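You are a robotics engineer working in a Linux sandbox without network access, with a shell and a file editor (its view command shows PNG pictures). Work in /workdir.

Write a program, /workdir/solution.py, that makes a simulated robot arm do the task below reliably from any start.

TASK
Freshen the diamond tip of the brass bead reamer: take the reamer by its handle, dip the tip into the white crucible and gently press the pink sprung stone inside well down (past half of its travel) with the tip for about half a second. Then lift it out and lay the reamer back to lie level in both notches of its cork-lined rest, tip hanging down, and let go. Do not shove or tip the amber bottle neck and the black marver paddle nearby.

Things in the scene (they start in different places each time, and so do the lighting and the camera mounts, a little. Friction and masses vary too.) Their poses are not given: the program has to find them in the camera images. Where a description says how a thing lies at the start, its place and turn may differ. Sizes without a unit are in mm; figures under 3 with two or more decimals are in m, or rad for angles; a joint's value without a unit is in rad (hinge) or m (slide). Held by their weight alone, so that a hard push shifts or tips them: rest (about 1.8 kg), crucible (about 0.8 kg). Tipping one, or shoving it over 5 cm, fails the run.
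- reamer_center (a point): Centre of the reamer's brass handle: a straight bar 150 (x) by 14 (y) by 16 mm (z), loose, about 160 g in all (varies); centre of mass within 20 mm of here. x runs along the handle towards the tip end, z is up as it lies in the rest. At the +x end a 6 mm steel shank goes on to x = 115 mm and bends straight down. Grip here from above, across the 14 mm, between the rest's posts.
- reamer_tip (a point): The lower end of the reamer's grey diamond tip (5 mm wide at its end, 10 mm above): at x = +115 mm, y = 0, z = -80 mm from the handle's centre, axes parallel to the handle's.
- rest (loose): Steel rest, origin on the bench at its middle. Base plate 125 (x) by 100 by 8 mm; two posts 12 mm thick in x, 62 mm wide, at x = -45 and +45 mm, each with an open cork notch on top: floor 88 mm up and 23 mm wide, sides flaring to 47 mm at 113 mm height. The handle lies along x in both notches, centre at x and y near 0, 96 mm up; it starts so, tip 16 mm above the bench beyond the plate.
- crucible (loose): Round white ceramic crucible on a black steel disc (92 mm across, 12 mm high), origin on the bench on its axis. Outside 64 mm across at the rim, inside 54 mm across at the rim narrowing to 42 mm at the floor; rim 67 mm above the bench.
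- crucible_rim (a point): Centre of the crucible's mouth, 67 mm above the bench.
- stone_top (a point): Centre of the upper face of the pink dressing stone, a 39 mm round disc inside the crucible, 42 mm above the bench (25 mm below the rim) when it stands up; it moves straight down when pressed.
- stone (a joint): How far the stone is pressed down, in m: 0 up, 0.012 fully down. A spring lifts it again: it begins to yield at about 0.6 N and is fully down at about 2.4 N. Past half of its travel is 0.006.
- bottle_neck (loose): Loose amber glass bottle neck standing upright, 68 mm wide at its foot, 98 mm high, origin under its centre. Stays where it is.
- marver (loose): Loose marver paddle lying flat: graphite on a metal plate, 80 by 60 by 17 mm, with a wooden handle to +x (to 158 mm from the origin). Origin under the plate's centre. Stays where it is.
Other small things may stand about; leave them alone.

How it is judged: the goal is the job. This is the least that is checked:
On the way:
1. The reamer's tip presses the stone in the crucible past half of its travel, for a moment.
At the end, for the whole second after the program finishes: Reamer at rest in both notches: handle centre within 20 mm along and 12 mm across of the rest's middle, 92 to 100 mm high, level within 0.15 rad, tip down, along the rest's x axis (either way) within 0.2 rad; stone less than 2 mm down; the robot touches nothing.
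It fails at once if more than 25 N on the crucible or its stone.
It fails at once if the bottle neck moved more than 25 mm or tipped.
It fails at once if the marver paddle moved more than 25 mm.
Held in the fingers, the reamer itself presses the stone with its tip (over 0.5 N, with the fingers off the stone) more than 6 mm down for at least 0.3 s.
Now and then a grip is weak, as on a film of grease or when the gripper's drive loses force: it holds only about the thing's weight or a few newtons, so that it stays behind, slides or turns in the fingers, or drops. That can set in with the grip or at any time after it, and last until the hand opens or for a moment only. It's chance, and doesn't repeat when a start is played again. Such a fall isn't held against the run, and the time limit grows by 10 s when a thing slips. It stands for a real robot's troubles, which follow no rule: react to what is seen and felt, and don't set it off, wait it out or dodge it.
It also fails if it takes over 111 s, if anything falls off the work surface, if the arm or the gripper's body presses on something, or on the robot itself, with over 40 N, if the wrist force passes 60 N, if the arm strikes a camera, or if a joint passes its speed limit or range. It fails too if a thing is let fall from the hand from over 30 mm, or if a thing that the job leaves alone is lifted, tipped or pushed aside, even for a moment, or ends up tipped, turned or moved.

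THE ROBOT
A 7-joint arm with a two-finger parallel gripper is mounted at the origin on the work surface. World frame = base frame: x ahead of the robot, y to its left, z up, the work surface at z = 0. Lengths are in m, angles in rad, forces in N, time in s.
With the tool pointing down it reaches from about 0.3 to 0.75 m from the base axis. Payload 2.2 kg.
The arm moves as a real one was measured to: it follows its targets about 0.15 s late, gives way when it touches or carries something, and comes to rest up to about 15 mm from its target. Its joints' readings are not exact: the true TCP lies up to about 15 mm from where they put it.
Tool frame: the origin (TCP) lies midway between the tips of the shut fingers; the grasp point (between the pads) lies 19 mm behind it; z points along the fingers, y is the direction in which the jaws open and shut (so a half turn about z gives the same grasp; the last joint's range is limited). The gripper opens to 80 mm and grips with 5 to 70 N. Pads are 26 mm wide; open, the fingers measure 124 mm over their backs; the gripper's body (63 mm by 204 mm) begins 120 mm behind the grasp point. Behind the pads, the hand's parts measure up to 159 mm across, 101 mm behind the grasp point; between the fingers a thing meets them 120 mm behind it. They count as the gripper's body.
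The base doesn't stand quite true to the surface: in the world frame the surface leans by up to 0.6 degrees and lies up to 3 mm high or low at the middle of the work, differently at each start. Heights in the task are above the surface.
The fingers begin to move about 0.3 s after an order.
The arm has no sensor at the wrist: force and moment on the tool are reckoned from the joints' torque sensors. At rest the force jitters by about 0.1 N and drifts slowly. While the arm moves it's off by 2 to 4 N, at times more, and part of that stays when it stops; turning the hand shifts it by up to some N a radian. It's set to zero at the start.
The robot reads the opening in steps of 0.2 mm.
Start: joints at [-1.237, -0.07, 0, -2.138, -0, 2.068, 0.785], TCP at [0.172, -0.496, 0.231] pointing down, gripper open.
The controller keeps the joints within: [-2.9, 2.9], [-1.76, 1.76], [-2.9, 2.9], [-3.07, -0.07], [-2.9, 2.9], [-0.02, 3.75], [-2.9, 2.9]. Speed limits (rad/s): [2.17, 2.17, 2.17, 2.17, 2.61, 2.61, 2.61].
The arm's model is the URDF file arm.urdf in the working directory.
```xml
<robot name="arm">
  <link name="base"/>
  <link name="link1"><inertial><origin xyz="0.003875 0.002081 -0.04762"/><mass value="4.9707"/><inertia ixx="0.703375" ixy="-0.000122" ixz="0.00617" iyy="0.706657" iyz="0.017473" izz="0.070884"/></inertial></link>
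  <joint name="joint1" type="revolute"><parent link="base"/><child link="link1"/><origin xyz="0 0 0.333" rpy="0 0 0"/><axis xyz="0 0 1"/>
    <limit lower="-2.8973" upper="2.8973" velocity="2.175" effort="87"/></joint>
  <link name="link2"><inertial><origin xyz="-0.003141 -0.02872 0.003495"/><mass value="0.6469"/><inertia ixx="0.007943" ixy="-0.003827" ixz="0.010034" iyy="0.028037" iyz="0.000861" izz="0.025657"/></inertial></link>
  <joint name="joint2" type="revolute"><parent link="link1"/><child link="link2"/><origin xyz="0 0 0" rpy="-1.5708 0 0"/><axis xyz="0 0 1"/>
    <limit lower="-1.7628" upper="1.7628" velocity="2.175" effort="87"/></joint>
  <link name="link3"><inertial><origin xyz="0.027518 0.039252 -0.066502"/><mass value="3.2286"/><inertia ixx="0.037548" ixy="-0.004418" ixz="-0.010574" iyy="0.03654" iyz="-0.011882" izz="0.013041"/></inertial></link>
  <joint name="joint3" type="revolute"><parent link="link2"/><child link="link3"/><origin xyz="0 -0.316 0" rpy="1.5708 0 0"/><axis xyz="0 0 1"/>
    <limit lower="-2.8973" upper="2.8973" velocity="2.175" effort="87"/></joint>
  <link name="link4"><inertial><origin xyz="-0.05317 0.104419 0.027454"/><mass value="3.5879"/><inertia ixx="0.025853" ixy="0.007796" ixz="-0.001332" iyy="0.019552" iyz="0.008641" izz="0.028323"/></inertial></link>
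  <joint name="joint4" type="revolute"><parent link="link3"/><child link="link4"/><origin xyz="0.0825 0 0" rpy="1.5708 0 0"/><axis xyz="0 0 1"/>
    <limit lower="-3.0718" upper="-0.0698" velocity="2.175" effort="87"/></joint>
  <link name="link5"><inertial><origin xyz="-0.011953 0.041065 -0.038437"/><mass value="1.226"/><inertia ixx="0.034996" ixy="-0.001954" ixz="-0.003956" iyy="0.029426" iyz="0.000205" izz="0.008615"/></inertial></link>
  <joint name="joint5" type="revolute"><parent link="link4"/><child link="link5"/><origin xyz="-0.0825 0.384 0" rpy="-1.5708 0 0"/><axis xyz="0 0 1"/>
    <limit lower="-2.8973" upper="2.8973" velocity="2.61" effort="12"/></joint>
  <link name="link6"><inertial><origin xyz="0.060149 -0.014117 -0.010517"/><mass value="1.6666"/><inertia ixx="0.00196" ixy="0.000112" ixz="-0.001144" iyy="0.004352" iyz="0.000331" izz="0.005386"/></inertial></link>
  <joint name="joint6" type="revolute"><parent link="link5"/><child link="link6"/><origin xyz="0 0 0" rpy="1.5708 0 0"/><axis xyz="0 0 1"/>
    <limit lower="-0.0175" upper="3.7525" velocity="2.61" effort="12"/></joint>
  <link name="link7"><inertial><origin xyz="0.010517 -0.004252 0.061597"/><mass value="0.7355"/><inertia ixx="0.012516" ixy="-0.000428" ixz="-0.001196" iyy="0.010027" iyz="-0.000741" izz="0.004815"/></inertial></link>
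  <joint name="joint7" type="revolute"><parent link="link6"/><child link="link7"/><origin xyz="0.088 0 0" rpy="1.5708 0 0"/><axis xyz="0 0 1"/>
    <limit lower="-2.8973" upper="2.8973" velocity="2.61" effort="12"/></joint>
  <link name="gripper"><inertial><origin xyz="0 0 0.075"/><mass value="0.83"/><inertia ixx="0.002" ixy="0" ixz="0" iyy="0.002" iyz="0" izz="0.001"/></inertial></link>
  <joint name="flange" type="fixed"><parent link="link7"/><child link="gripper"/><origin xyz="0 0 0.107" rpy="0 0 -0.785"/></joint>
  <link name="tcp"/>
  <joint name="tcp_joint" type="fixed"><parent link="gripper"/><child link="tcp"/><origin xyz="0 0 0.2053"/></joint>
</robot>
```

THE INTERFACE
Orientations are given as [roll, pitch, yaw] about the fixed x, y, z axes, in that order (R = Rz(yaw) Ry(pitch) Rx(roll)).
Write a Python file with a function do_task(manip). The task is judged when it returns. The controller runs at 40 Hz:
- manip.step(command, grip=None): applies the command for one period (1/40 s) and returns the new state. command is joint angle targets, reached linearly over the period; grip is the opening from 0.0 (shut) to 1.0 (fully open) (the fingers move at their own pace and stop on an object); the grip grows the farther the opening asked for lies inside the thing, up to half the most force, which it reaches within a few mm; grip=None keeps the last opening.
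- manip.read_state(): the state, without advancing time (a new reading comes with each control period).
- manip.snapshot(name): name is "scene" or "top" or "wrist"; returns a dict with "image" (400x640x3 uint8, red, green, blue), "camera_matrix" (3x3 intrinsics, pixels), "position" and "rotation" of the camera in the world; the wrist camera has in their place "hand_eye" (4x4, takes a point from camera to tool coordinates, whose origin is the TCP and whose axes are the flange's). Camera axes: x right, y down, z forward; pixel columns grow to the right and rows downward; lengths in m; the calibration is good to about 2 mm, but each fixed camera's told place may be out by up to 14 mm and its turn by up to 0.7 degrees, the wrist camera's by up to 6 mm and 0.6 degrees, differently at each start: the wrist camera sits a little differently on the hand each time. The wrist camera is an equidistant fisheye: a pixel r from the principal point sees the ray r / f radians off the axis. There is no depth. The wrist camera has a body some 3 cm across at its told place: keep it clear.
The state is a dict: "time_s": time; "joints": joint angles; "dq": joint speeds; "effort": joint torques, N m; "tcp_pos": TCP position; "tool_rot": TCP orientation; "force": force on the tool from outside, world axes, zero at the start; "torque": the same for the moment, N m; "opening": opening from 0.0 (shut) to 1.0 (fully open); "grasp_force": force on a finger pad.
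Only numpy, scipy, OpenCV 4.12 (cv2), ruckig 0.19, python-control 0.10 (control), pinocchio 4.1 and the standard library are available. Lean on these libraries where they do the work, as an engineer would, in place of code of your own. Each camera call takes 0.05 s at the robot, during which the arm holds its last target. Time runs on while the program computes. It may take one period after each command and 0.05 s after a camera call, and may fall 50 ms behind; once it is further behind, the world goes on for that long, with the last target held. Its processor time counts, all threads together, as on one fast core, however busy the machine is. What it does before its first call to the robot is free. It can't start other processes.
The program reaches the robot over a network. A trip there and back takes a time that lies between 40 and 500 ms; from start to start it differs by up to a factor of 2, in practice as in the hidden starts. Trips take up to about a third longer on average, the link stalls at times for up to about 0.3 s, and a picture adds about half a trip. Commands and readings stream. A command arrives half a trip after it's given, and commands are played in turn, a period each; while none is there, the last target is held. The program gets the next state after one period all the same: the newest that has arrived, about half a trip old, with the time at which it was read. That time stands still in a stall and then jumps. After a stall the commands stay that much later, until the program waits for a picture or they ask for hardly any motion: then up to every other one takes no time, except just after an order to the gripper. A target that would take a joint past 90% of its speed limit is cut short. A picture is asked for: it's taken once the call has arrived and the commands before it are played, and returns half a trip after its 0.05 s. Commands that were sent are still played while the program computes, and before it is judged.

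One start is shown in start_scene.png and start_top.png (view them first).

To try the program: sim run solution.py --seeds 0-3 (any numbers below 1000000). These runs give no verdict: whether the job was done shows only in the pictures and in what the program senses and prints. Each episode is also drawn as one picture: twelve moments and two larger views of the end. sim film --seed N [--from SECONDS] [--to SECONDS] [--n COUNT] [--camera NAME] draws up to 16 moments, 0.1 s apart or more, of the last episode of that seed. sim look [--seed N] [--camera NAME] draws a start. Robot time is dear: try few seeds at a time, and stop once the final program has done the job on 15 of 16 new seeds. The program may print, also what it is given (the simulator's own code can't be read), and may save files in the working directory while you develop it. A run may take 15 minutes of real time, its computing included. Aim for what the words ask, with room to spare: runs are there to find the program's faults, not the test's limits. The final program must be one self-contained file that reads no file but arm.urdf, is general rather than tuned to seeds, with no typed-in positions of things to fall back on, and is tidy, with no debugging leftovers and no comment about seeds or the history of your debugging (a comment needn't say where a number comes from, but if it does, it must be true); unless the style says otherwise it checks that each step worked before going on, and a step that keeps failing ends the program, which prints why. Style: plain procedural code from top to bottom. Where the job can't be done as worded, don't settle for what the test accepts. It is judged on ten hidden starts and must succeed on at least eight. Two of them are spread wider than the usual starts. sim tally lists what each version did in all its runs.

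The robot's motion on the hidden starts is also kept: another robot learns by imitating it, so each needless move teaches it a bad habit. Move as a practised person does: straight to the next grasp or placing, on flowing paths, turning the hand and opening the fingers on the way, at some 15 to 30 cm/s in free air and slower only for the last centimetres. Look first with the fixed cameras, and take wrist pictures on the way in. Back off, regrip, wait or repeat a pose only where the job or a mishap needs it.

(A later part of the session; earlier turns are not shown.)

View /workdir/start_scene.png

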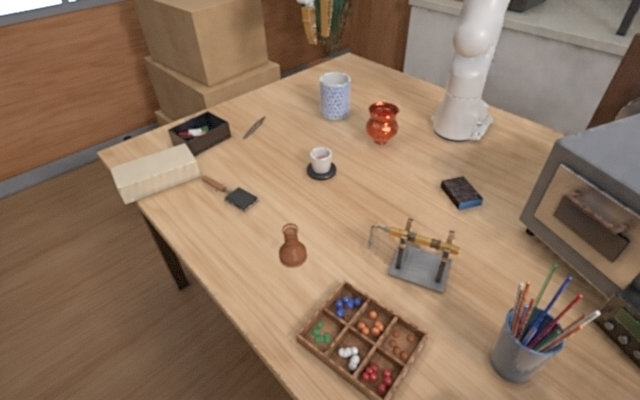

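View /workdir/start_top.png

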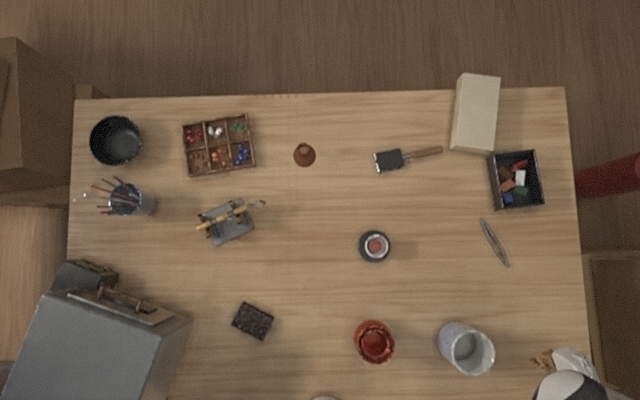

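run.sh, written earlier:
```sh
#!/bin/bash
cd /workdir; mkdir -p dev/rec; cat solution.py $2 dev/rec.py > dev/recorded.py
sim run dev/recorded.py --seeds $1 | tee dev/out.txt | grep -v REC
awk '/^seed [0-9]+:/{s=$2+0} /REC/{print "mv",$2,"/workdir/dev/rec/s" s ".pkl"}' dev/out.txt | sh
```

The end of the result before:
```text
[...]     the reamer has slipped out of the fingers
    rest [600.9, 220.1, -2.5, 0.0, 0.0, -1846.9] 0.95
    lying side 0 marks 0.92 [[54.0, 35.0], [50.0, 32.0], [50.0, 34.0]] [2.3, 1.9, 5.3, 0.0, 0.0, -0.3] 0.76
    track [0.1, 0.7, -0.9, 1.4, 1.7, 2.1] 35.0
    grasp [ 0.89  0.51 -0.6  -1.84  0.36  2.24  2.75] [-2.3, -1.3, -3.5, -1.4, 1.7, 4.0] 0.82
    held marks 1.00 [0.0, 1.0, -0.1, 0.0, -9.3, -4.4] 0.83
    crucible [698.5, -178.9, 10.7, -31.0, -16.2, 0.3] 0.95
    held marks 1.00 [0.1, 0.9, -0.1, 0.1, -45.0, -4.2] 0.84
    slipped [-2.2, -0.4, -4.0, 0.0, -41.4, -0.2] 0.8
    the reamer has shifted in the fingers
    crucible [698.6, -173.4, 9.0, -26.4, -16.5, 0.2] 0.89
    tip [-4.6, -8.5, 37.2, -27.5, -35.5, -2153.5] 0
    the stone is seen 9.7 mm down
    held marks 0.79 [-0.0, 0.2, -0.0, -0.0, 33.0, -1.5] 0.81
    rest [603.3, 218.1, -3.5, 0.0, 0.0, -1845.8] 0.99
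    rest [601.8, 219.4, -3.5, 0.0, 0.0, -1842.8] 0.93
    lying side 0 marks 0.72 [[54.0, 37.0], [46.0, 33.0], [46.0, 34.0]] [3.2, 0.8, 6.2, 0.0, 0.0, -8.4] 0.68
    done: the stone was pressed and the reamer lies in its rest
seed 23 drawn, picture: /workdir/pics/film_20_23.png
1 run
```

```bash
cd /workdir; cat > dev/t12.py <<'E'
from replay import *
np.set_printoptions(suppress=True,linewidth=200,precision=2)
for s,i in ((3,2),(23,2),(23,4),(6,2)):
    d=pickle.load(open(f'dev/rec/s{s}.pkl','rb')); n=d['pics'][i][3]
    print(s,' '.join('%.1f:%.0fN,%.3f,z%.0f'%(x['time_s'],x['grasp_force'],x['opening'],x['tcp_pos'][2]*1000) for q,g,x in d['log'][n-4:n+60:4]))
tool=S.pose((.443,.281,.115),(np.pi,0,-1.8))
for sw in S.span(1.4,.2):
    g=[np.arctan2(tool[1,3],tool[0,3])-sw,.4,sw,-2,0,2.3,0]; g[6]=S.heading(S.tool_pose(g))-S.heading(tool); print(round(sw,1),S.solve_joints(tool,g,sw))
E
python3 dev/t12.py
```

```text
3 7.2:0N,0.550,z79 8.2:9N,0.162,z79 8.3:9N,0.162,z79 8.4:9N,0.162,z79 8.4:9N,0.162,z79 8.5:9N,0.162,z79 8.7:9N,0.162,z79 8.8:9N,0.162,z79 8.9:9N,0.162,z79 9.0:9N,0.162,z79 9.1:9N,0.162,z85 9.2:9N,0.148,z99 9.3:0N,0.034,z115 9.4:0N,0.005,z133 9.5:0N,0.005,z149 9.6:0N,0.005,z177
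23 7.1:0N,0.550,z87 7.9:8N,0.162,z87 8.0:8N,0.162,z87 8.1:8N,0.162,z87 8.2:8N,0.162,z87 8.3:8N,0.162,z87 8.4:8N,0.162,z87 8.5:8N,0.162,z88 8.6:8N,0.162,z95 8.7:4N,0.121,z110 8.8:0N,0.024,z126 8.9:0N,0.005,z155 9.0:0N,0.005,z174 9.1:0N,0.005,z197 9.2:0N,0.005,z212 9.3:0N,0.005,z223
23 12.7:0N,0.547,z87 13.5:15N,0.153,z87 13.6:15N,0.153,z87 13.7:15N,0.153,z87 13.8:15N,0.153,z87 13.8:15N,0.153,z87 14.0:15N,0.153,z87 14.0:15N,0.153,z87 14.2:15N,0.153,z94 14.3:15N,0.114,z109 14.3:0N,0.019,z127 14.4:0N,0.005,z150 14.6:0N,0.005,z174 14.7:0N,0.005,z195 14.8:0N,0.005,z212 14.8:0N,0.005,z221
6 6.9:0N,0.550,z82 7.8:22N,0.145,z82 7.9:22N,0.145,z82 8.0:22N,0.145,z82 8.1:22N,0.145,z82 8.2:22N,0.145,z82 8.3:22N,0.145,z82 8.4:22N,0.145,z82 8.4:22N,0.145,z82 8.6:22N,0.145,z83 8.7:35N,0.138,z90 8.8:35N,0.138,z103 8.8:35N,0.138,z118 9.0:35N,0.138,z162 9.1:35N,0.138,z188 9.2:35N,0.138,z205
-1.4 [ 1.93  0.44 -1.4  -2.25  0.57  2.25  2.75]
-1.2 [ 1.75  0.22 -1.2  -2.27  0.28  2.33  2.95]
-1.0 [ 1.56  0.15 -1.   -2.28  0.17  2.35  3.03]
-0.8 [ 1.36  0.11 -0.8  -2.28  0.12  2.35  3.07]
-0.6 [ 1.16  0.1  -0.6  -2.28  0.08  2.36  3.1 ]
-0.4 [ 0.96  0.09 -0.4  -2.28  0.05  2.36  3.12]
-0.2 [ 0.76  0.08 -0.2  -2.28  0.02  2.36  3.13]
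-0.0 [ 0.57  0.08 -0.   -2.28 -0.    2.36  3.15]
0.2 [ 0.37  0.08  0.2  -2.28 -0.02  2.36  3.17]
0.4 [ 0.17  0.09  0.4  -2.28 -0.05  2.36  3.18]
0.6 [-0.03  0.1   0.6  -2.28 -0.08  2.36  3.21]
0.8 [-0.23  0.11  0.8  -2.28 -0.12  2.35  3.23]
1.0 [-0.43  0.15  1.   -2.28 -0.17  2.35  3.28]
1.2 [-0.62  0.22  1.2  -2.27 -0.28  2.33  3.35]
1.4 [-0.8   0.44  1.4  -2.25 -0.57  2.25  3.55]
```

```bash
cd /workdir; PYTHONPATH=dev python3 - <<'E'
from ed import *
B("def solve_joints","    for _ in range(40)",'''def solve_joints(tool, near, locked=None):
    """Joints close to 'near' for a tool pose, one of them locked if asked; None if out of reach."""
    joints = np.array(near, float)
    free = [i for i in range(7) if i != locked]
''')
B("def choose_posture","\n\ndef send",'''def choose_posture(tool, start):
    """Joints for a tool pose; None if there are none. The elbow stays upright unless the last
    joint would run out of range: then it swings aside by just as much as is needed."""
    upright = np.array([np.arctan2(tool[1, 3], tool[0, 3]), 0.3, 0, -2, 0, 2.3, 0])
    upright[6] = heading(tool_pose(upright)) - heading(tool)
    upright = solve_joints(tool, upright, locked=2)
    if upright is None:
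        return None
    choices = []
    for wrist in upright[6] + np.array([-2, 0, 2]) * np.pi:
        if abs(wrist) <= WRIST_RANGE:
            choices.append(np.r_[upright[:6], wrist])
        elif abs(wrist) < WRIST_RANGE + 0.7:
            way, stoop = np.sign(wrist), np.copysign(1, upright[1])
            aside = upright[:6] + [0.9 * way * stoop, 0.25 * stoop, -way * stoop, 0, 0.5 * way, 0]
            choices.append(solve_joints(tool, np.r_[aside, way * WRIST_RANGE], locked=6))
    choices = [joints for joints in choices if joints is not None and room(joints).min() > 0.1 and abs(joints[4]) < 1.2]
    return min(choices, key=lambda joints: abs(joints[4]) + 0.3 * abs(joints[6] - start[6]), default=None)
''')
R("WRIST_STOP = ","WRIST_RANGE = 2.78\nWRIST_STOP = ")
B("def plan(","\n\ndef empty_handed",'''def reach_for(tool, near):
    joints = solve_joints(tool, near)
    if joints is None or room(joints)[:6].min() < 0.05:
        raise RuntimeError(f"{tool[:3, 3].round(3)} is beyond the arm's reach")
    return joints


def plan(start, legs):
    """Joint targets, one a period. Each leg speeds up while the one before it slows down."""
    origin = previous = tool_pose(start)
    joints, changes, ends = start, [], [0.0]
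    for piece in legs:
        bend = reach_for(piece.tool, joints if piece.posture is None else piece.posture) - joints
        shift = piece.tool[:3, 3] - previous[:3, 3]
        spin = bend[0] + bend[2] - bend[6]  # roughly: it only picks the way round
        spin += (heading(piece.tool) - heading(previous) - spin + np.pi) % (2 * np.pi) - np.pi
        turn = pin.log3((piece.tool @ inverse(pose(rpy=(0, 0, spin)) @ previous))[:3, :3])
        changes.append(np.r_[shift, turn, 0, 0, spin, bend])
        ends.append(ends[-1] + max(np.linalg.norm(shift) / piece.speed, np.linalg.norm(turn) / 0.7,
                                   abs(spin), abs(bend).max() / 1.2, DT))
        previous, joints = piece.tool, joints + bend

    path = []
    for time in np.arange(DT, ends[-1] + RAMP_TIME + DT, DT):
        change = -np.diff(ramp(time - np.array(ends))) / np.diff(ends) @ changes
        tool = origin.copy()
        tool[:3, 3] += change[:3]
        tool[:3, :3] = pin.exp3(change[3:6]) @ pin.exp3(change[6:9]) @ origin[:3, :3]
        joints = reach_for(tool, start + change[9:])
        path.append(np.r_[joints[:6], np.clip(joints[6], -WRIST_STOP, WRIST_STOP)])
    return path
''')
B("def on_stone","    view = wrist_view(robot)\n    if see_held",'''def on_stone(crucible, yaw):
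    """The level reamer with its tip just on the stone. The place is taken high on the crucible's
    axis, where the tip is when it is seen: there a slight lean of the camera does not shift it."""
    x, y, _ = apply(crucible, (0, 0, CARRY_HEIGHT + TIP[2]))
    return pose((x, y, crucible[2, 3] + STONE_HEIGHT), (0, 0, yaw)) @ pose(-TIP)


def choose_press(robot, scene):
    """The heading nearest the rest's that keeps handle and fingers off the things by the crucible
    and does not need the elbow far aside, with the posture for it."""
    outline = [(x, 0, 0) for x in span(0.075, 0.015)] + [(0, -0.015, 0), (0, 0.015, 0)]
    least, best = np.inf, None
    for turn in sorted(span(1.8, 0.1), key=abs):
        yaw = heading(scene.rest) + turn
        reamer = on_stone(scene.crucible, yaw)
        cost = abs(turn) + 100 * max(0.045 - clearance(scene, apply(reamer, outline)), 0)
        posture = choose_posture(raised(reamer, 0.05) @ inverse(GRASP), robot.joints) if cost < least else None
        if posture is not None:
            cost += abs(posture[4]) + 0.3 * abs(posture[6] - robot.joints[6])
            if cost < least:
                least, best = cost, (yaw, posture)
    if best is None:
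        raise RuntimeError("the crucible is out of reach")
    return best


def press_stone(robot, scene):
    """Carry the reamer to the crucible and press. True if the stone was seen well down."""
    yaw, posture = choose_press(robot, scene)
    over = raised(on_stone(scene.crucible, yaw), CARRY_HEIGHT + TIP[2] - STONE_HEIGHT)
    move(robot, leg(raised(tool_pose(robot.joints), CARRY_HEIGHT - REST_HEIGHT), BRISK),
         leg(over @ inverse(GRASP), FAST, posture))
''')
R("on_stone(scene, yaw)","on_stone(scene.crucible, yaw)")
R("def see_held(robot, view):","def see_held(robot, view, give=0.05):")
R('''True if it has slipped."""''','''True if it has slipped,
    that is slid, or turned by more than the give of the pads."""''')
R("slope(known)) > 0.045","slope(known)) > give")
R("slipped = see_held(robot, view)","slipped = see_held(robot, view, give=0.08)")
R("leg(raised(touch, -FULL_DEPTH), 0.03)]","leg(raised(touch, -STROKE), 0.03)]")
R("min(FULL_DEPTH - depth","min(STROKE - depth")
R("FULL_DEPTH = 0.012                  # the stone's travel","STROKE = 0.013                      # the stone's 12 mm, and a little for the give of the pads")
R("# half of it, and room","# half of the stone's travel, and room")
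R('''    if share < 0.35:
        print("the handle does not sit between the fingers")
        robot.grip = AJAR
        hold(robot, 0.6)
''','''    if share < 0.35:
        print("the handle does not sit between the fingers")
        let_go(robot)
''')
R('''    note("track"''','''    if robot.state["grasp_force"] < FIRM_GRIP:
        print("the grip feels weak")
        let_go(robot)
        robot.grip = SHUT
        view = wrist_view(robot, settle=0.65)
    note("track"''')
R("            robot.grip = AJAR\n            hold(robot, 0.5)\n","            let_go(robot)\n")
R("        robot.grip = AJAR\n        hold(robot, 0.4)\n","        let_go(robot)\n")
R("def leg(",'''def let_go(robot):
    robot.grip = AJAR
    hold(robot, 0.5)


def leg(''')
R("\n\n\nclass Dropped","\nFIRM_GRIP = 20                      # a sound grip presses with 35 N\n\n\nclass Dropped")
E
cat > dev/t13.py <<'E'
"""Kinematic dry run over a wide spread of layouts."""
from replay import *
import time
rng=np.random.default_rng(0); q0=np.array([-1.237,-.07,0,-2.138,0,2.068,.785]); bad=0; out=[]
for k in range(300):
    r=[rng.uniform(.40,.70),rng.uniform(-.03,.38),0]; c=[rng.uniform(.40,.72),rng.uniform(-.38,-.02),0]; yaw=-np.pi/2+rng.uniform(-.7,.7)
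    if np.hypot(*r[:2])>.75 or np.hypot(*c[:2])>.76 or np.linalg.norm(np.subtract(r,c))<.17: continue
    L=[q0]; st=dict(opening=.15,force=np.zeros(3))
    rb=NS(joints=q0,state=st,grip=1); sc=NS(rest=S.pose(r,(0,0,yaw)),crucible=S.pose(c),glassware=np.zeros((0,2)))
    def send(rb,q): rb.joints=q; L.append(q)
    S.send=send; G=S.inverse(S.GRASP); E=[]
    def chk(T): E.append(abs(S.heading(S.inverse(T)@S.tool_pose(rb.joints))))
    try:
        S.travel(rb,S.raised(sc.rest,.185)@S.pose(rng.uniform(-.02,.02,3)*[1,1,0],(0,0,rng.uniform(-.08,.08)))@G,.185,.09)
        T=S.raised(sc.rest,.096)@G; p=S.choose_posture(S.raised(T,.035),rb.joints); jump=abs(p-rb.joints).max(); S.move(rb,S.leg(S.raised(T,.045),.14,p),S.leg(T,.1)); chk(T); qg=rb.joints
        y,p=S.choose_press(rb,sc); P=S.on_stone(sc.crucible,y)@G
        S.move(rb,S.leg(S.raised(T,.144),.2),S.leg(S.raised(P,.118),.28,p)); S.move(rb,S.leg(P,.2)); chk(P)
        S.travel(rb,S.raised(sc.rest,.24)@G,.24,.08); S.move(rb,S.leg(T,.2)); chk(T)
    except RuntimeError as e: print(np.round([*r,*c,yaw],2),e); continue
    L=np.array(L); out.append([len(L)/40,abs(np.diff(L,axis=0)).max()*40,abs(np.diff(L[:,:6],2,axis=0)).max()*1600,max(E),jump,abs(qg[4]),qg[6]<0,abs(L[:,0]).max()])
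np.set_printoptions(suppress=True,precision=2); print(len(out),'T vel acc yawerr jump q5 neg q1'); print(np.percentile(out,[50,80,90,97,100],axis=0))
E
python3 dev/t13.py; dev/run.sh 12; dev/run.sh 15
```

```text
[ 0.42  0.33  0.    0.7  -0.29  0.   -2.25] [ 0.765 -0.19   0.221] is beyond the arm's reach
[ 0.48  0.31  0.    0.61 -0.3   0.   -2.09] [ 0.721 -0.298  0.221] is beyond the arm's reach
[ 0.57  0.37  0.    0.65 -0.21  0.   -2.  ] [ 0.765 -0.19   0.221] is beyond the arm's reach
[ 0.46  0.33  0.    0.67 -0.17  0.   -2.09] [ 0.779 -0.132  0.221] is beyond the arm's reach
266 T vel acc yawerr jump q5 neg q1
[[ 12.1    0.89   3.2    0.     0.14   0.     0.     1.24]
 [ 13.82   1.22   5.06   0.     0.2    0.35   0.     1.24]
 [ 15.36   1.7   30.63   0.     0.27   0.5    1.     1.73]
 [ 16.66   1.9  117.86   0.02   0.92   0.67   1.     2.22]
 [ 20.35   2.05 156.92   0.4    2.97   0.93   1.     2.6 ]]
seed 12: ran (27.34 s, 0.87 s of it while the program computed)
  peaks (forces smoothed over 0.04 s; joint_speed as a share of its limit): {'wrist_N': 6.84, 'joint_speed': 0.85}
  printed:
    fingers [2.9, 0.3, -4.7, 1.7, -2.1, -0.5] 0.85
    rest [446.7, 277.0, -0.9, 0.0, 0.0, -1806.1] 0.96
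    lying side 0 marks 0.78 [[56.0, 38.0], [48.0, 33.0], [48.0, 33.0]] [-3.1, -5.3, -0.6, 0.0, 0.0, 5.5] 0.66
    track [3.6, -3.3, -0.4, 11.0, 11.6, 3.8] 35.0
    grasp [ 1.8   0.44 -1.25 -2.27  0.59  2.33  2.74] [-4.9, 0.4, -2.5, -11.1, 11.5, -8.6] 0.7
    held marks 0.91 [-0.0, -0.1, -0.1, -0.0, -15.8, 4.1] 0.73
    crucible [684.7, -225.0, 9.3, -23.7, -14.1, 0.2] 0.89
    held marks 0.89 [0.0, -0.2, -0.0, -0.1, -40.1, 4.7] 0.7
    crucible [684.2, -220.5, 7.7, -26.4, -16.8, 0.2] 0.81
    tip [-2.4, -1.1, 32.3, -12.5, 29.9, -1407.8] 0
    the stone is seen 11.3 mm down
    held marks 0.97 [0.0, -0.2, -0.1, -0.1, -28.0, 5.4] 0.84
    rest [447.7, 278.8, -3.2, 0.0, 0.0, -1807.6] 0.97
    rest [447.8, 275.1, -1.9, 0.0, 0.0, -1809.1] 0.98
    lying side 0 marks 0.86 [[54.0, 37.0], [47.0, 35.0], [47.0, 34.0]] [4.1, 1.1, -0.3, 0.0, 0.0, 8.0] 0.61
    done: the stone was pressed and the reamer lies in its rest
seed 12 drawn, picture: /workdir/pics/film_21_12.png
1 run
seed 15: ran (26.57 s, 0.86 s of it while the program computed)
  peaks (forces smoothed over 0.04 s; joint_speed as a share of its limit): {'wrist_N': 5.34, 'joint_speed': 0.8}
  printed:
    fingers [1.4, -4.8, -4.7, 2.2, -9.7, -0.4] 0.81
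    rest [510.8, 257.1, -3.7, 0.0, 0.0, -1913.0] 0.92
    lying side 0 marks 0.75 [[55.0, 37.0], [49.0, 33.0], [49.0, 34.0]] [2.2, -4.9, 2.4, 0.0, 0.0, 4.4] 0.67
    track [2.4, -1.8, -0.9, 6.8, 7.6, 3.1] 35.0
    grasp [ 1.53  0.53 -1.11 -2.11  0.63  2.26  2.74] [-3.6, -0.9, -2.9, -6.8, 7.6, -4.2] 0.78
    held marks 0.74 [-0.0, 1.2, 0.0, -0.0, -4.0, 2.1] 0.64
    crucible [605.9, -241.0, 0.6, -16.4, -9.1, 0.1] 0.96
    held marks 0.76 [-0.1, 1.0, 0.0, 0.0, 17.8, 3.9] 0.71
    crucible [605.9, -235.8, -0.3, -11.7, -14.9, 0.1] 0.93
    tip [-2.2, -1.9, 30.8, -19.9, 7.6, -1914.2] 0
    the stone is seen 12.9 mm down
    held marks 0.88 [-0.1, 0.9, 0.1, -0.0, -12.9, 4.6] 0.81
    rest [511.7, 254.9, -7.8, 0.0, 0.0, -1916.7] 0.95
    rest [511.4, 255.2, -5.1, 0.0, 0.0, -1914.0] 0.98
    lying side 0 marks 0.78 [[52.0, 32.0], [46.0, 32.0], [47.0, 31.0]] [3.4, 1.8, 4.0, 0.0, 0.0, -6.1] 0.55
    done: the stone was pressed and the reamer lies in its rest
seed 15 drawn, picture: /workdir/pics/film_22_15.png
1 run
```

```bash
cd /workdir; PYTHONPATH=dev python3 - <<'E'
from ed import *
R("    path = []\n","    path, detour = [], np.zeros(7)  # how far the joints stray from their own straight line\n")
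R("        joints = reach_for(tool, start + change[9:])\n","        joints = reach_for(tool, start + change[9:] + 0.88 * detour)\n        detour = joints - start - change[9:]\n")
R('''        posture = choose_posture(raised(reamer, 0.05) @ inverse(GRASP), robot.joints) if cost < least else None
''','''        if cost >= least or np.hypot(*reamer[:2, 3]) > 0.76:
            continue
        posture = choose_posture(raised(reamer, 0.05) @ inverse(GRASP), robot.joints)
''')
E
sed -i 's/^    L=np.array(L); \(.*\)$/    L=np.array(L); \1\n    if out[-1][2]>30 or out[-1][3]>.03 or jump>.8: print(np.round([*r[:2],*c[:2],yaw],2),np.round(out[-1][2:5],2),np.round(E,2),qg.round(2),abs(np.diff(L[:,:6],2,axis=0)).max(1).argmax()\/40)/' dev/t13.py; python3 dev/t13.py
cat > dev/t14.py <<'E'
from replay import *
import glob
from scipy.optimize import least_squares
np.set_printoptions(suppress=True,linewidth=200,precision=2)
X=[]
for f in sorted(glob.glob('dev/rec/s*.pkl')):
    d=pickle.load(open(f,'rb')); Q=np.array([x[2]['joints'] for x in d['log']]); z=np.zeros(7); Z=[z]
    for a,b in zip(Q,Q[1:]): z=np.clip(z+(b-a)/.001,-1,1); Z.append(z)
    for n,p,s,k in d['pics'][1:]:
        q=s['joints']; dq=q-Q[k-12]; X.append((q,d['log'][k-1][0]-q,np.clip(Z[k-1]+(q-Q[k-1])/.001,-1,1),S.jacobian(q),S.tool_pose(q),s['tcp_pos'][2]<.11))
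def pred(x,q,z,J,T):
    J=J.copy(); J[:3]+=S.pin.skew(T[:3,2]*x[2])@J[3:]
    K=S.JOINT_STIFFNESS+J.T@np.diag([x[0]]*3+[x[1]]*3)@J
    return np.linalg.solve(K,x[3:10]*z+J[2]*x[10])
f=lambda x:np.array([np.r_[J@(pred(x,q,z,J,T)-e)*[1,1,1,.15,.15,.15],.1*(pred(x,q,z,J,T)-e)] for q,e,z,J,T,l in X])*1000
x0=np.r_[1760,10.2,.253,S.FRICTION,3.4]; r=least_squares(lambda x:f(x).ravel(),x0,loss='soft_l1',x_scale='jac'); print(x0,r.x,f(x0).std(0)[:6],f(r.x).std(0)[:6],sep='\n')
for x,a,b in zip(X,f(x0),f(r.x)):
    if x[5] and abs(x[0][2])>.3: print(x[0][2].round(1),x[2],(1000*x[1]).round(),a[:3],b[:3])
E
python3 dev/t14.py
```

```text
[ 0.68  0.3   0.4  -0.07 -2.22] [5.3  0.08 0.1 ] [0.   0.08 0.  ] [ 0.28  0.79  0.2  -1.29 -0.16  2.06 -2.78] 8.15
[ 0.44  0.24  0.63 -0.32 -1.72] [8.48 0.   2.77] [0. 0. 0.] [ 1.66  0.25 -1.14 -2.36  0.36  2.43  2.75] 5.875
[ 0.49  0.26  0.69 -0.26 -1.94] [37.93  0.    0.17] [0. 0. 0.] [ 1.61  0.57 -1.17 -2.13  0.7   2.25  2.74] 3.1
[ 0.49  0.06  0.62 -0.13 -2.  ] [7.8  0.23 0.89] [0.   0.   0.23] [-1.75 -0.21  1.89 -2.41  0.32  2.45  2.68] 4.825
[ 0.51  0.17  0.55 -0.08 -2.03] [64.69  0.    0.18] [0. 0. 0.] [ 1.45  0.46 -1.15 -2.21  0.59  2.32  2.73] 10.9
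[ 0.48  0.31  0.61 -0.3  -2.09] [33.59  0.    0.27] [0. 0. 0.] [ 0.3   0.26  0.28 -2.15 -0.11  2.4  -2.76] 18.15
[ 0.52  0.17  0.61 -0.25 -2.21] [52.48  0.    0.27] [0. 0. 0.] [ 1.55  0.69 -1.3  -2.16  0.84  2.18  2.75] 2.925
[ 0.47  0.2   0.65 -0.12 -1.79] [58.56  0.    0.42] [0. 0. 0.] [ 1.55  0.26 -1.14 -2.35  0.37  2.43  2.71] 10.95
[ 0.48 -0.01  0.49 -0.36 -2.21] [32.37  0.31  0.49] [0.02 0.   0.31] [-1.97 -0.1   1.96 -2.45  0.16  2.49  2.84] 7.0
[ 0.48  0.24  0.64 -0.36 -1.89] [33.09  0.    0.23] [0. 0. 0.] [ 1.62  0.44 -1.18 -2.24  0.58  2.33  2.73] 7.05
[ 0.45  0.13  0.62 -0.37 -2.08] [4.77 0.09 0.24] [0.   0.   0.09] [-1.34 -0.3   1.64 -2.47  0.46  2.44  2.81] 12.275
[ 0.48  0.17  0.53 -0.29 -2.17] [39.02  0.15  2.94] [0.   0.   0.15] [ 1.69  0.58 -1.37 -2.29  0.77  2.26  2.75] 5.95
[ 0.55  0.31  0.45 -0.33 -1.94] [33.26  0.    0.24] [0. 0. 0.] [ 1.47  0.78 -1.11 -1.85  0.81  2.09  2.76] 7.025
[ 0.46  0.22  0.69 -0.19 -1.62] [4.2  0.   2.19] [0. 0. 0.] [ 1.39  0.19 -0.95 -2.36  0.24  2.45  2.67] 7.175
[ 0.45  0.2   0.42 -0.18 -2.25] [39.64  0.    1.37] [0. 0. 0.] [-0.81  0.24  1.22 -2.39 -0.36  2.44 -2.57] 10.875
[ 0.49 -0.    0.56 -0.26 -2.04] [32.78  0.    2.72] [0. 0. 0.] [ 1.25  0.23 -1.24 -2.4   0.34  2.45  2.57] 8.175
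[ 0.43  0.28  0.63 -0.11 -1.93] [31.21  0.    2.58] [0. 0. 0.] [-0.58  0.28  1.15 -2.34 -0.39  2.42 -2.72] 15.325
[ 0.45  0.21  0.52 -0.37 -1.97] [33.18  0.07  2.97] [0.   0.   0.07] [ 1.8   0.39 -1.36 -2.38  0.57  2.38  2.78] 4.675
[ 0.44  0.24  0.47 -0.13 -1.61] [4.78 0.31 2.6 ] [0.   0.   0.31] [ 1.74  0.31 -1.22 -2.35  0.45  2.41  2.59] 5.875
[ 0.42  0.24  0.67 -0.28 -1.63] [4.01 0.23 0.38] [0.   0.   0.23] [-1.24 -0.29  1.78 -2.41  0.45  2.43  2.61] 4.95
[ 0.53  0.07  0.41 -0.05 -2.21] [57.76  0.61  0.58] [0.61 0.   0.  ] [ 2.24 -0.36 -2.09 -2.24 -0.46  2.37  2.84] 3.175
270 T vel acc yawerr jump q5 neg q1
[[12.09  0.89  3.13  0.    0.14  0.    0.    1.24]
 [13.91  1.21  4.25  0.    0.21  0.35  0.    1.24]
 [15.38  1.38  5.34  0.    0.26  0.49  1.    1.72]
 [16.79  1.71 33.26  0.06  0.88  0.67  1.    2.  ]
 [24.75  2.08 64.69  0.61  2.97  0.93  1.    2.59]]
[1760.     10.2     0.25    1.59    2.15    0.11    1.49    0.73    0.56    0.31    3.4 ]
[1259.03   19.6     0.24    1.37    1.31    0.09    0.96    0.75    0.79    0.39    3.61]
[2.03 2.45 1.87 1.54 1.03 0.83]
[1.51 1.75 1.88 1.15 0.8  0.66]
-0.5 [ 1.    0.99  0.99 -0.79  1.    1.   -1.  ] [ 14.   1. -15.  -2.  24.  21. -26.] [ 0.12 -0.63 -2.05] [-0.6  -0.15 -1.3 ]
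-0.5 [-0.98  1.    0.99 -1.    1.    1.   -1.  ] [  6.   5.  -8.  -4.  26.  30. -31.] [-0.15  0.34  0.05] [-0.6   0.05  0.78]
-0.6 [ 0.69  0.98  0.98 -0.95  1.    1.   -1.  ] [ 14.   2. -12.  -2.  25.  23. -27.] [ 0.38 -1.11 -1.66] [-0.35 -0.79 -0.93]
-0.6 [ 1.    1.    0.92 -1.    1.    1.   -1.  ] [ 17.   6. -18.  -4.  28.  30. -32.] [-0.15  1.18  0.08] [-0.63  1.72  0.8 ]
-1.3 [-1.    1.    1.   -0.99  1.    1.   -1.  ] [-14.  15.  15.   4.  26.  25. -28.] [ 2.5  -4.54  0.43] [ 0.07 -2.    1.23]
-1.1 [-1.  1.  1. -1.  1.  1. -1.] [-13.   9.  13.   3.  24.  26. -26.] [ 0.96 -3.04  0.88] [-0.5  -1.6   1.64]
-0.3 [ 1.    0.98  0.99 -0.98  1.    1.   -1.  ] [ 15.   0. -15.  -4.  25.  23. -28.] [-0.01 -0.17 -1.38] [-0.58 -0.01 -0.61]
-0.6 [-0.08  1.    0.97 -1.    1.    1.   -1.  ] [ 17.   8. -17.  -5.  26.  28. -27.] [-0.09  0.15  1.1 ] [-0.68  0.15  1.84]
-0.6 [ 1.    0.99 -1.   -1.    1.    1.   -1.  ] [ 18.   9. -19.  -5.  26.  28. -27.] [-0.32 -0.83  1.03] [-1.27 -0.08  1.8 ]
-0.6 [ 1.    0.99 -1.   -1.    1.    1.   -1.  ] [ 17.   9. -18.  -4.  25.  28. -27.] [-0.59 -0.25  0.92] [-1.55  0.5   1.69]
-0.6 [ 1.    1.   -0.98 -1.    1.    1.   -1.  ] [ 11.   6. -17.  -5.  25.  26. -24.] [-2.43 -0.65  0.42] [-2.7   0.42  1.22]
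-0.4 [ 1.    0.99 -1.   -1.    1.    1.   -1.  ] [ 19.   3. -19.  -5.  25.  25. -28.] [ 0.12 -0.19 -0.63] [-0.55  0.04  0.13]
-0.4 [ 0.71  1.    0.99 -1.    1.    1.   -1.  ] [ 10.   6. -10.  -5.  28.  31. -31.] [-0.11  0.43  1.  ] [-0.57  0.64  1.74]
```

```bash
cd /workdir; PYTHONPATH=dev python3 - <<'E'
from ed import *
B("def choose_posture","\n\ndef send",'''def rough_spin(bend):
    """About how far a change of the joints turns the hand round the vertical."""
    return bend[0] + bend[2] - bend[6]


def choose_posture(tool, start):
    """Joints for a tool pose that are easily reached from start; None if there are none.
    Where the last joint would run out of range, the elbow swings aside by as much as is needed."""
    choices = [solve_joints(tool, start, locked=2),
               solve_joints(tool, np.r_[start[:6], np.copysign(WRIST_RANGE, start[6])], locked=6)]
    upright = np.array([np.arctan2(tool[1, 3], tool[0, 3]), 0.3, 0, -2, 0, 2.3, 0])
    upright[6] = heading(tool_pose(upright)) - heading(tool)
    upright = solve_joints(tool, upright, locked=2)
    for wrist in [] if upright is None else upright[6] + np.array([-2, 0, 2]) * np.pi:
        if abs(wrist) <= WRIST_RANGE:
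            choices.append(np.r_[upright[:6], wrist])
        elif abs(wrist) < WRIST_RANGE + 0.7:
            way = np.sign(wrist)
            aside = [upright[0] + 1.1 * way, 0.6, -1.2 * way, upright[3], 0.6 * way, upright[5], way * WRIST_RANGE]
            choices.append(solve_joints(tool, aside, locked=6))
    choices = [joints for joints in choices
               if joints is not None and room(joints).min() > 0.1 and abs(joints[4]) < 1.2]
    return min(choices, default=None, key=lambda joints: (
        abs(joints[4]) + 0.3 * np.linalg.norm(joints - start) + 0.15 * abs(rough_spin(joints - start))))
''')
R("bend[0] + bend[2] - bend[6]  # roughly: it only picks the way round","rough_spin(bend)  # picks the way round")
B("def travel(","    here = ",'''def travel(robot, tool, height, posture):
    """Rise until the grasp point is at height, then cross to the tool pose."""
''')
R('''def look_in_rest(''','''def go_over_rest(robot, scene, height):
    """Come over the rest in the same posture each time: one that suits the hand down at the notches."""
    start = robot.joints if scene.posture is None else scene.posture
    scene.posture = choose_posture(raised(scene.rest, REST_HEIGHT + 0.035) @ inverse(GRASP), start)
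    if scene.posture is None:
        raise RuntimeError("the rest is out of reach")
    travel(robot, raised(scene.rest, height) @ inverse(GRASP), scene.rest[2, 3] + height, scene.posture)


def look_in_rest(''')
R('''    over = raised(scene.rest, LOOK_HEIGHT)
    travel(robot, over @ inverse(GRASP), over[2, 3], 0.09)
''','''    go_over_rest(robot, scene, LOOK_HEIGHT)
''')
R('''        over = raised(scene.rest, CARRY_HEIGHT)
        travel(robot, over @ inverse(GRASP), over[2, 3], 0.08)
''','''        go_over_rest(robot, scene, CARRY_HEIGHT)
''')
R("travel(robot, robot.home, CARRY_HEIGHT, robot.home[2, 3])","travel(robot, tool_pose(robot.home), CARRY_HEIGHT, robot.home)")
R("home=tool_pose(joints)","home=joints")
R("travel(robot, raised(place, 0.15) @ inverse(GRASP), 0.15, 0.0)","posture = choose_posture(raised(place, 0.05) @ inverse(GRASP), robot.joints)\n        travel(robot, raised(place, 0.16) @ inverse(GRASP), 0.16, posture)")
R("offset=None, pressed=False,\n                           glassware=spot_glassware(view, maps, crucible))","glassware=spot_glassware(view, maps, crucible),\n                           offset=None,   # the top camera's error, once the wrist camera has looked\n                           posture=None,  # the arm's joints at the rest\n                           pressed=False)")
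R("What is known of the scene. 'offset' will be the top camera's error, once the wrist has looked.","What is known of the scene, from a first picture.")
R('''    move(robot, leg(raised(tool_pose(robot.joints), CARRY_HEIGHT - REST_HEIGHT), BRISK),
         leg(over @ inverse(GRASP), FAST, posture))''','''    travel(robot, over @ inverse(GRASP), over[2, 3], posture)''')
E
python3 - <<'E'
s=open('dev/t13.py').read()
s=s.replace("S.travel(rb,S.raised(sc.rest,.185)@S.pose(rng.uniform(-.02,.02,3)*[1,1,0],(0,0,rng.uniform(-.08,.08)))@G,.185,.09)","sc.posture=None; R0=sc.rest; sc.rest=R0@S.pose(rng.uniform(-.02,.02,3)*[1,1,0],(0,0,rng.uniform(-.08,.08))); S.go_over_rest(rb,sc,.185); sc.rest=R0")
s=s.replace("S.travel(rb,S.raised(sc.rest,.24)@G,.24,.08); S.move(rb,S.leg(T,.2))","S.go_over_rest(rb,sc,.24); S.move(rb,S.leg(S.raised(T,.045),.2,S.choose_posture(S.raised(T,.04),rb.joints)),S.leg(T,.1))")
open('dev/t13.py','w').write(s)
E
python3 dev/t13.py
```

```text
[ 0.68  0.3   0.4  -0.07 -2.22] [5.3  0.08 0.1 ] [0.   0.08 0.  ] [ 0.28  0.79  0.2  -1.29 -0.16  2.06 -2.78] 8.15
[ 0.44  0.24  0.63 -0.32 -1.72] [32.28  0.    0.5 ] [0. 0. 0.] [-1.48 -0.25  2.   -2.36  0.36  2.43  2.75] 7.375
[ 0.42  0.33  0.6  -0.2  -2.04] [36.53  0.    0.13] [0. 0. 0.] [-1.13 -1.02  1.65 -2.18  1.14  1.93  2.76] 6.925
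[ 0.55  0.29  0.43 -0.17 -1.99] [59.28  0.    0.16] [0. 0. 0.] [-1.67 -0.81  2.   -1.86  0.85  2.08  2.76] 11.225
[ 0.47  0.27  0.55 -0.33 -2.15] [32.17  0.    0.15] [0. 0. 0.] [-1.32 -0.95  1.7  -2.15  1.08  1.99  2.76] 6.575
[ 0.47  0.2   0.65 -0.12 -1.79] [33.54  0.    0.36] [0. 0. 0.] [-1.6  -0.26  2.   -2.35  0.37  2.43  2.71] 6.625
[ 0.48 -0.01  0.49 -0.36 -2.21] [3.237e+01 2.000e-02 3.600e-01] [0.02 0.   0.01] [-1.97 -0.1   1.96 -2.45  0.16  2.49  2.84] 6.975
[ 0.47  0.31  0.54 -0.08 -1.9 ] [33.38  0.    0.27] [0. 0. 0.] [-1.42 -0.65  1.93 -2.11  0.78  2.2   2.75] 6.875
[ 0.46  0.26  0.4  -0.1  -2.26] [31.75  0.    0.13] [0. 0. 0.] [ 0.51  0.15 -0.   -2.3  -0.    2.45 -2.73] 14.9
[ 0.51  0.18  0.61 -0.26 -1.92] [80.54  0.    0.53] [0. 0. 0.] [-1.78 -0.38  2.11 -2.22  0.48  2.36  2.71] 5.775
[ 0.46  0.22  0.69 -0.19 -1.62] [29.23  0.    0.91] [0. 0. 0.] [-1.75 -0.19  2.19 -2.36  0.24  2.45  2.67] 11.275
[ 0.52  0.25  0.45 -0.08 -1.81] [31.27  0.    0.16] [0. 0. 0.] [-1.84 -0.44  2.26 -2.09  0.47  2.32  2.73] 11.15
[ 0.45  0.2   0.42 -0.18 -2.25] [39.64  0.25  1.37] [0.   0.   0.25] [-0.81  0.24  1.22 -2.39 -0.36  2.44 -2.57] 10.875
[ 0.42  0.35  0.49 -0.35 -1.4 ] [52.64  0.    0.49] [0. 0. 0.] [-1.85 -0.24  2.54 -2.23  0.2   2.42  2.73] 3.775
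[ 0.49 -0.    0.56 -0.26 -2.04] [10.96  0.21  0.32] [0.   0.   0.21] [-1.89 -0.23  1.9  -2.4   0.35  2.45  2.57] 3.425
[ 0.43  0.28  0.63 -0.11 -1.93] [33.85  0.    0.21] [0. 0. 0.] [-1.21 -0.57  1.77 -2.3   0.77  2.27  2.75] 6.175
[ 0.6   0.06  0.    0.65 -0.35  0.   -2.23] [ 0.703 -0.234  0.221] is beyond the arm's reach
[ 0.49  0.17  0.71 -0.22 -1.75] [34.39  0.    0.7 ] [0. 0. 0.] [-1.88 -0.21  2.22 -2.33  0.26  2.44  2.68] 6.1
[ 0.51  0.35  0.45 -0.07 -1.7 ] [82.87  0.    0.16] [0. 0. 0.] [-1.76 -0.55  2.29 -1.93  0.53  2.24  2.75] 11.675
[ 0.51  0.26  0.    0.66 -0.33  0.   -2.21] [ 0.713 -0.217  0.221] is beyond the arm's reach
[ 0.41  0.33  0.55 -0.11 -1.53] [30.05  0.    0.19] [0. 0. 0.] [-1.37 -0.33  2.05 -2.29  0.43  2.39  2.69] 3.35
[ 0.42  0.36  0.6  -0.25 -1.57] [53.19  0.    0.25] [0. 0. 0.] [-1.47 -0.42  2.15 -2.16  0.49  2.34  2.72] 6.325
268 T vel acc yawerr jump q5 neg q1
[[12.15  0.9   3.07  0.    0.14  0.    0.    1.24]
 [13.46  1.18  4.13  0.    0.18  0.39  0.    1.36]
 [14.65  1.43  5.94  0.    0.24  0.59  0.    2.18]
 [16.25  1.72 33.85  0.    0.49  0.92  1.    2.64]
 [25.1   1.93 82.87  0.25  1.37  1.14  1.    2.83]]
```

```bash
cd /workdir; PYTHONPATH=dev python3 - <<'E'
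from ed import *
R('''    choices = [joints for joints in choices
               if joints is not None and room(joints).min() > 0.1 and abs(joints[4]) < 1.2]
    return min(choices, default''','''    return min(filter(comfortable, choices), default''')
R("def choose_posture",'''def comfortable(joints):
    """Clear of the limits, with the elbow neither far aside nor swung round behind the shoulder."""
    return (joints is not None and room(joints).min() > 0.1 and abs(joints[4]) < 1.0
            and abs(joints[2]) < (2.0 if joints[1] > 0 else 0.5))


def choose_posture''')
R('''        if posture is not None:
            cost +=''','''        if posture is not None and posture[3] < -1.1:  # the elbow keeps some bend for the lift
            cost +=''')
E
python3 dev/t13.py; sed 's/uniform(.40,.70),rng.uniform(-.03,.38)/uniform(.44,.66),rng.uniform(0,.32)/; s/uniform(-.7,.7)/uniform(-.46,.46)/' dev/t13.py > dev/t13b.py; python3 dev/t13b.py
```

```text
[ 0.68  0.3   0.4  -0.07 -2.22] [4.53 0.19 0.1 ] [0.   0.19 0.  ] [ 0.28  0.79  0.2  -1.29 -0.16  2.06 -2.78] 11.75
[ 0.55  0.29  0.43 -0.17 -1.99] [34.46  0.    0.14] [0. 0. 0.] [ 1.47  0.81 -1.14 -1.86  0.85  2.08  2.76] 6.525
[ 0.49  0.06  0.62 -0.13 -2.  ] [33.5   0.    1.14] [0. 0. 0.] [-1.33  0.65  1.47 -2.36 -0.86  2.23 -2.78] 7.5
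[ 0.44  0.02  0.42 -0.19 -2.04] [3.11 0.78 5.54] [0.77 0.   0.78] [-1.22 -0.17  1.29 -2.56  0.28  2.5  -2.84] 14.225
[ 0.51  0.17  0.55 -0.08 -2.03] [39.15  0.    0.17] [0. 0. 0.] [ 1.45  0.46 -1.15 -2.21  0.59  2.32  2.73] 10.925
[ 0.4   0.02  0.    0.45 -0.25  0.   -2.25] the rest is out of reach
[ 0.54  0.2   0.49 -0.22 -2.21] [36.09  0.    0.19] [0. 0. 0.] [ 1.5   0.8  -1.28 -2.04  0.91  2.09  2.75] 2.825
[ 0.52  0.17  0.61 -0.25 -2.21] [39.9  0.   0.3] [0. 0. 0.] [ 1.55  0.69 -1.3  -2.16  0.84  2.18  2.75] 2.925
[ 0.47  0.2   0.65 -0.12 -1.79] [59.02  0.    0.41] [0. 0. 0.] [ 1.55  0.26 -1.14 -2.35  0.37  2.43  2.71] 10.85
[ 0.48 -0.01  0.49 -0.36 -2.21] [35.53  0.    1.1 ] [0. 0. 0.] [-1.51  0.5   1.47 -2.41 -0.71  2.33 -2.8 ] 7.6
[ 0.47  0.31  0.54 -0.08 -1.9 ] [34.1   0.    0.22] [0. 0. 0.] [ 1.72  0.65 -1.22 -2.11  0.78  2.2   2.75] 3.1
[ 0.54  0.36  0.5  -0.11 -1.87] [33.33  0.    0.16] [0. 0. 0.] [ 1.5   0.83 -1.1  -1.78  0.83  2.06  2.76] 3.225
[ 0.43  0.19  0.52 -0.16 -2.25] [60.56  0.    5.53] [0. 0. 0.] [ 1.96  0.67 -1.53 -2.41  0.89  2.22  2.83] 22.5
[ 0.48  0.24  0.64 -0.36 -1.89] [33.09  0.    0.28] [0. 0. 0.] [ 1.62  0.44 -1.18 -2.24  0.58  2.33  2.73] 7.05
[ 0.45  0.02  0.52 -0.29 -2.26] [4.47 0.46 0.84] [0.46 0.   0.46] [ 1.32 -0.17 -1.3  -2.56 -0.28  2.49  2.84] 10.4
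[ 0.45  0.13  0.62 -0.37 -2.08] [56.17  0.06  0.91] [0.05 0.   0.06] [ 1.79  0.21 -1.49 -2.48  0.35  2.47  2.84] 12.475
[ 0.48  0.17  0.53 -0.29 -2.17] [40.87  0.    0.98] [0. 0. 0.] [ 1.69  0.58 -1.37 -2.29  0.77  2.26  2.75] 14.1
[ 0.45  0.2   0.42 -0.18 -2.25] [39.64  0.25  1.37] [0.   0.   0.25] [-0.81  0.24  1.22 -2.39 -0.36  2.44 -2.57] 10.875
[ 0.49 -0.    0.56 -0.26 -2.04] [32.78  0.22  0.32] [0.   0.   0.22] [ 1.25  0.23 -1.24 -2.4   0.34  2.45  2.57] 6.425
[ 0.43  0.28  0.63 -0.11 -1.93] [41.79  0.    0.95] [0. 0. 0.] [ 1.93  0.57 -1.37 -2.3   0.76  2.27  2.76] 4.275
[ 0.45  0.21  0.52 -0.37 -1.97] [35.13  0.    0.86] [0. 0. 0.] [ 1.8   0.39 -1.36 -2.38  0.57  2.38  2.78] 4.55
[ 0.42  0.24  0.67 -0.28 -1.63] [32.81  0.    0.57] [0. 0. 0.] [ 1.89  0.28 -1.35 -2.42  0.43  2.43  2.62] 8.1
[ 0.53  0.07  0.41 -0.05 -2.21] [64.22  0.    0.57] [0. 0. 0.] [ 1.28  0.45 -1.16 -2.23  0.58  2.33  2.73] 3.15
[ 0.4   0.14  0.58 -0.11 -1.79] [22.51  0.77  5.53] [0.77 0.   0.77] [-0.79 -0.22  1.17 -2.61  0.34  2.49 -2.84] 15.75
269 T vel acc yawerr jump q5 neg q1
[[12.3   0.89  3.08  0.    0.14  0.    0.    1.24]
 [14.07  1.21  4.46  0.    0.19  0.36  0.    1.24]
 [15.82  1.48  7.05  0.    0.27  0.56  1.    1.78]
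 [18.32  1.94 39.03  0.    0.91  0.81  1.    2.1 ]
 [25.1   2.08 64.22  0.78  5.54  0.93  1.    2.45]]
[ 0.44  0.04  0.45 -0.25 -2.02] [4.17 0.76 5.53] [0.76 0.   0.76] [-1.17 -0.17  1.28 -2.57  0.28  2.5  -2.84] 15.25
[ 0.5   0.26  0.61 -0.3  -1.91] [33.53  0.    0.19] [0. 0. 0.] [ 1.58  0.55 -1.14 -2.13  0.66  2.27  2.74] 6.825
[ 0.54  0.19  0.41 -0.26 -2.03] [33.47  0.    0.13] [0. 0. 0.] [ 1.36  0.54 -1.07 -2.09  0.63  2.27  2.74] 6.25
[ 0.5   0.02  0.49 -0.36 -1.99] [3.96 0.   1.01] [0. 0. 0.] [ 1.04  0.16 -1.   -2.39  0.22  2.46  2.65] 5.6
[ 0.46  0.17  0.52 -0.16 -2.02] [53.64  0.    0.74] [0. 0. 0.] [ 1.72  0.37 -1.35 -2.38  0.54  2.39  2.77] 7.575
[ 0.45  0.31  0.42 -0.37 -1.83] [44.07  0.    0.11] [0. 0. 0.] [ 1.79  0.57 -1.22 -2.17  0.72  2.25  2.74] 12.775
[ 0.47  0.04  0.52 -0.29 -2.03] [37.08  0.16  0.7 ] [0.16 0.   0.  ] [ 1.94 -0.09 -1.87 -2.47 -0.14  2.49  2.84] 19.55
[ 0.48  0.12  0.62 -0.37 -1.9 ] [34.81  0.    0.59] [0. 0. 0.] [ 1.5   0.24 -1.24 -2.4   0.35  2.44  2.69] 12.125
[ 0.45  0.24  0.65 -0.03 -2.  ] [45.63  0.    0.98] [0. 0. 0.] [ 1.85  0.54 -1.37 -2.32  0.74  2.29  2.76] 4.35
[ 0.51  0.3   0.5  -0.26 -2.  ] [101.91   0.     0.17] [0. 0. 0.] [ 1.63  0.8  -1.24 -1.99  0.89  2.09  2.75] 7.35
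[ 0.49  0.23  0.64 -0.2  -2.01] [36.86  0.    0.14] [0. 0. 0.] [ 1.65  0.58 -1.24 -2.19  0.73  2.25  2.75] 3.1
[ 0.5   0.16  0.53 -0.29 -1.96] [60.49  0.    0.67] [0. 0. 0.] [ 1.43  0.36 -1.13 -2.28  0.48  2.38  2.71] 3.55
[ 0.52  0.27  0.55 -0.34 -2.  ] [40.46  0.    0.15] [0. 0. 0.] [ 1.57  0.69 -1.19 -2.04  0.79  2.17  2.75] 3.05
[ 0.46  0.24  0.63 -0.11 -1.81] [38.13  0.    0.57] [0. 0. 0.] [ 1.65  0.36 -1.17 -2.3   0.49  2.38  2.73] 11.525
[ 0.48  0.24  0.6  -0.2  -2.02] [33.06  0.    0.89] [0. 0. 0.] [ 1.7   0.59 -1.28 -2.21  0.75  2.24  2.75] 7.4
[ 0.5   0.28  0.51 -0.18 -1.91] [35.96  0.    0.16] [0. 0. 0.] [ 1.6   0.61 -1.14 -2.08  0.71  2.22  2.74] 3.275
[ 0.46  0.3   0.53 -0.15 -1.87] [55.72  0.    0.17] [0. 0. 0.] [ 1.77  0.58 -1.23 -2.18  0.73  2.25  2.74] 7.3
[ 0.47  0.21  0.47 -0.13 -1.6 ] [4.81 0.   0.97] [0. 0. 0.] [ 0.86  0.15 -0.43 -2.33  0.1   2.46  2.74] 3.725
[ 0.48  0.28  0.67 -0.17 -1.91] [43.66  0.    0.2 ] [0. 0. 0.] [ 1.65  0.58 -1.18 -2.14  0.7   2.25  2.74] 3.225
270 T vel acc yawerr jump q5 neg q1
[[ 11.95   0.86   2.82   0.     0.14   0.     0.     1.24]
 [ 13.     1.18   3.96   0.     0.18   0.31   0.     1.24]
 [ 13.63   1.41   5.12   0.     0.26   0.52   0.     1.62]
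 [ 14.32   1.92  38.05   0.     0.66   0.73   0.     2.05]
 [ 20.15   2.03 101.91   0.76   5.53   0.89   1.     2.3 ]]
```

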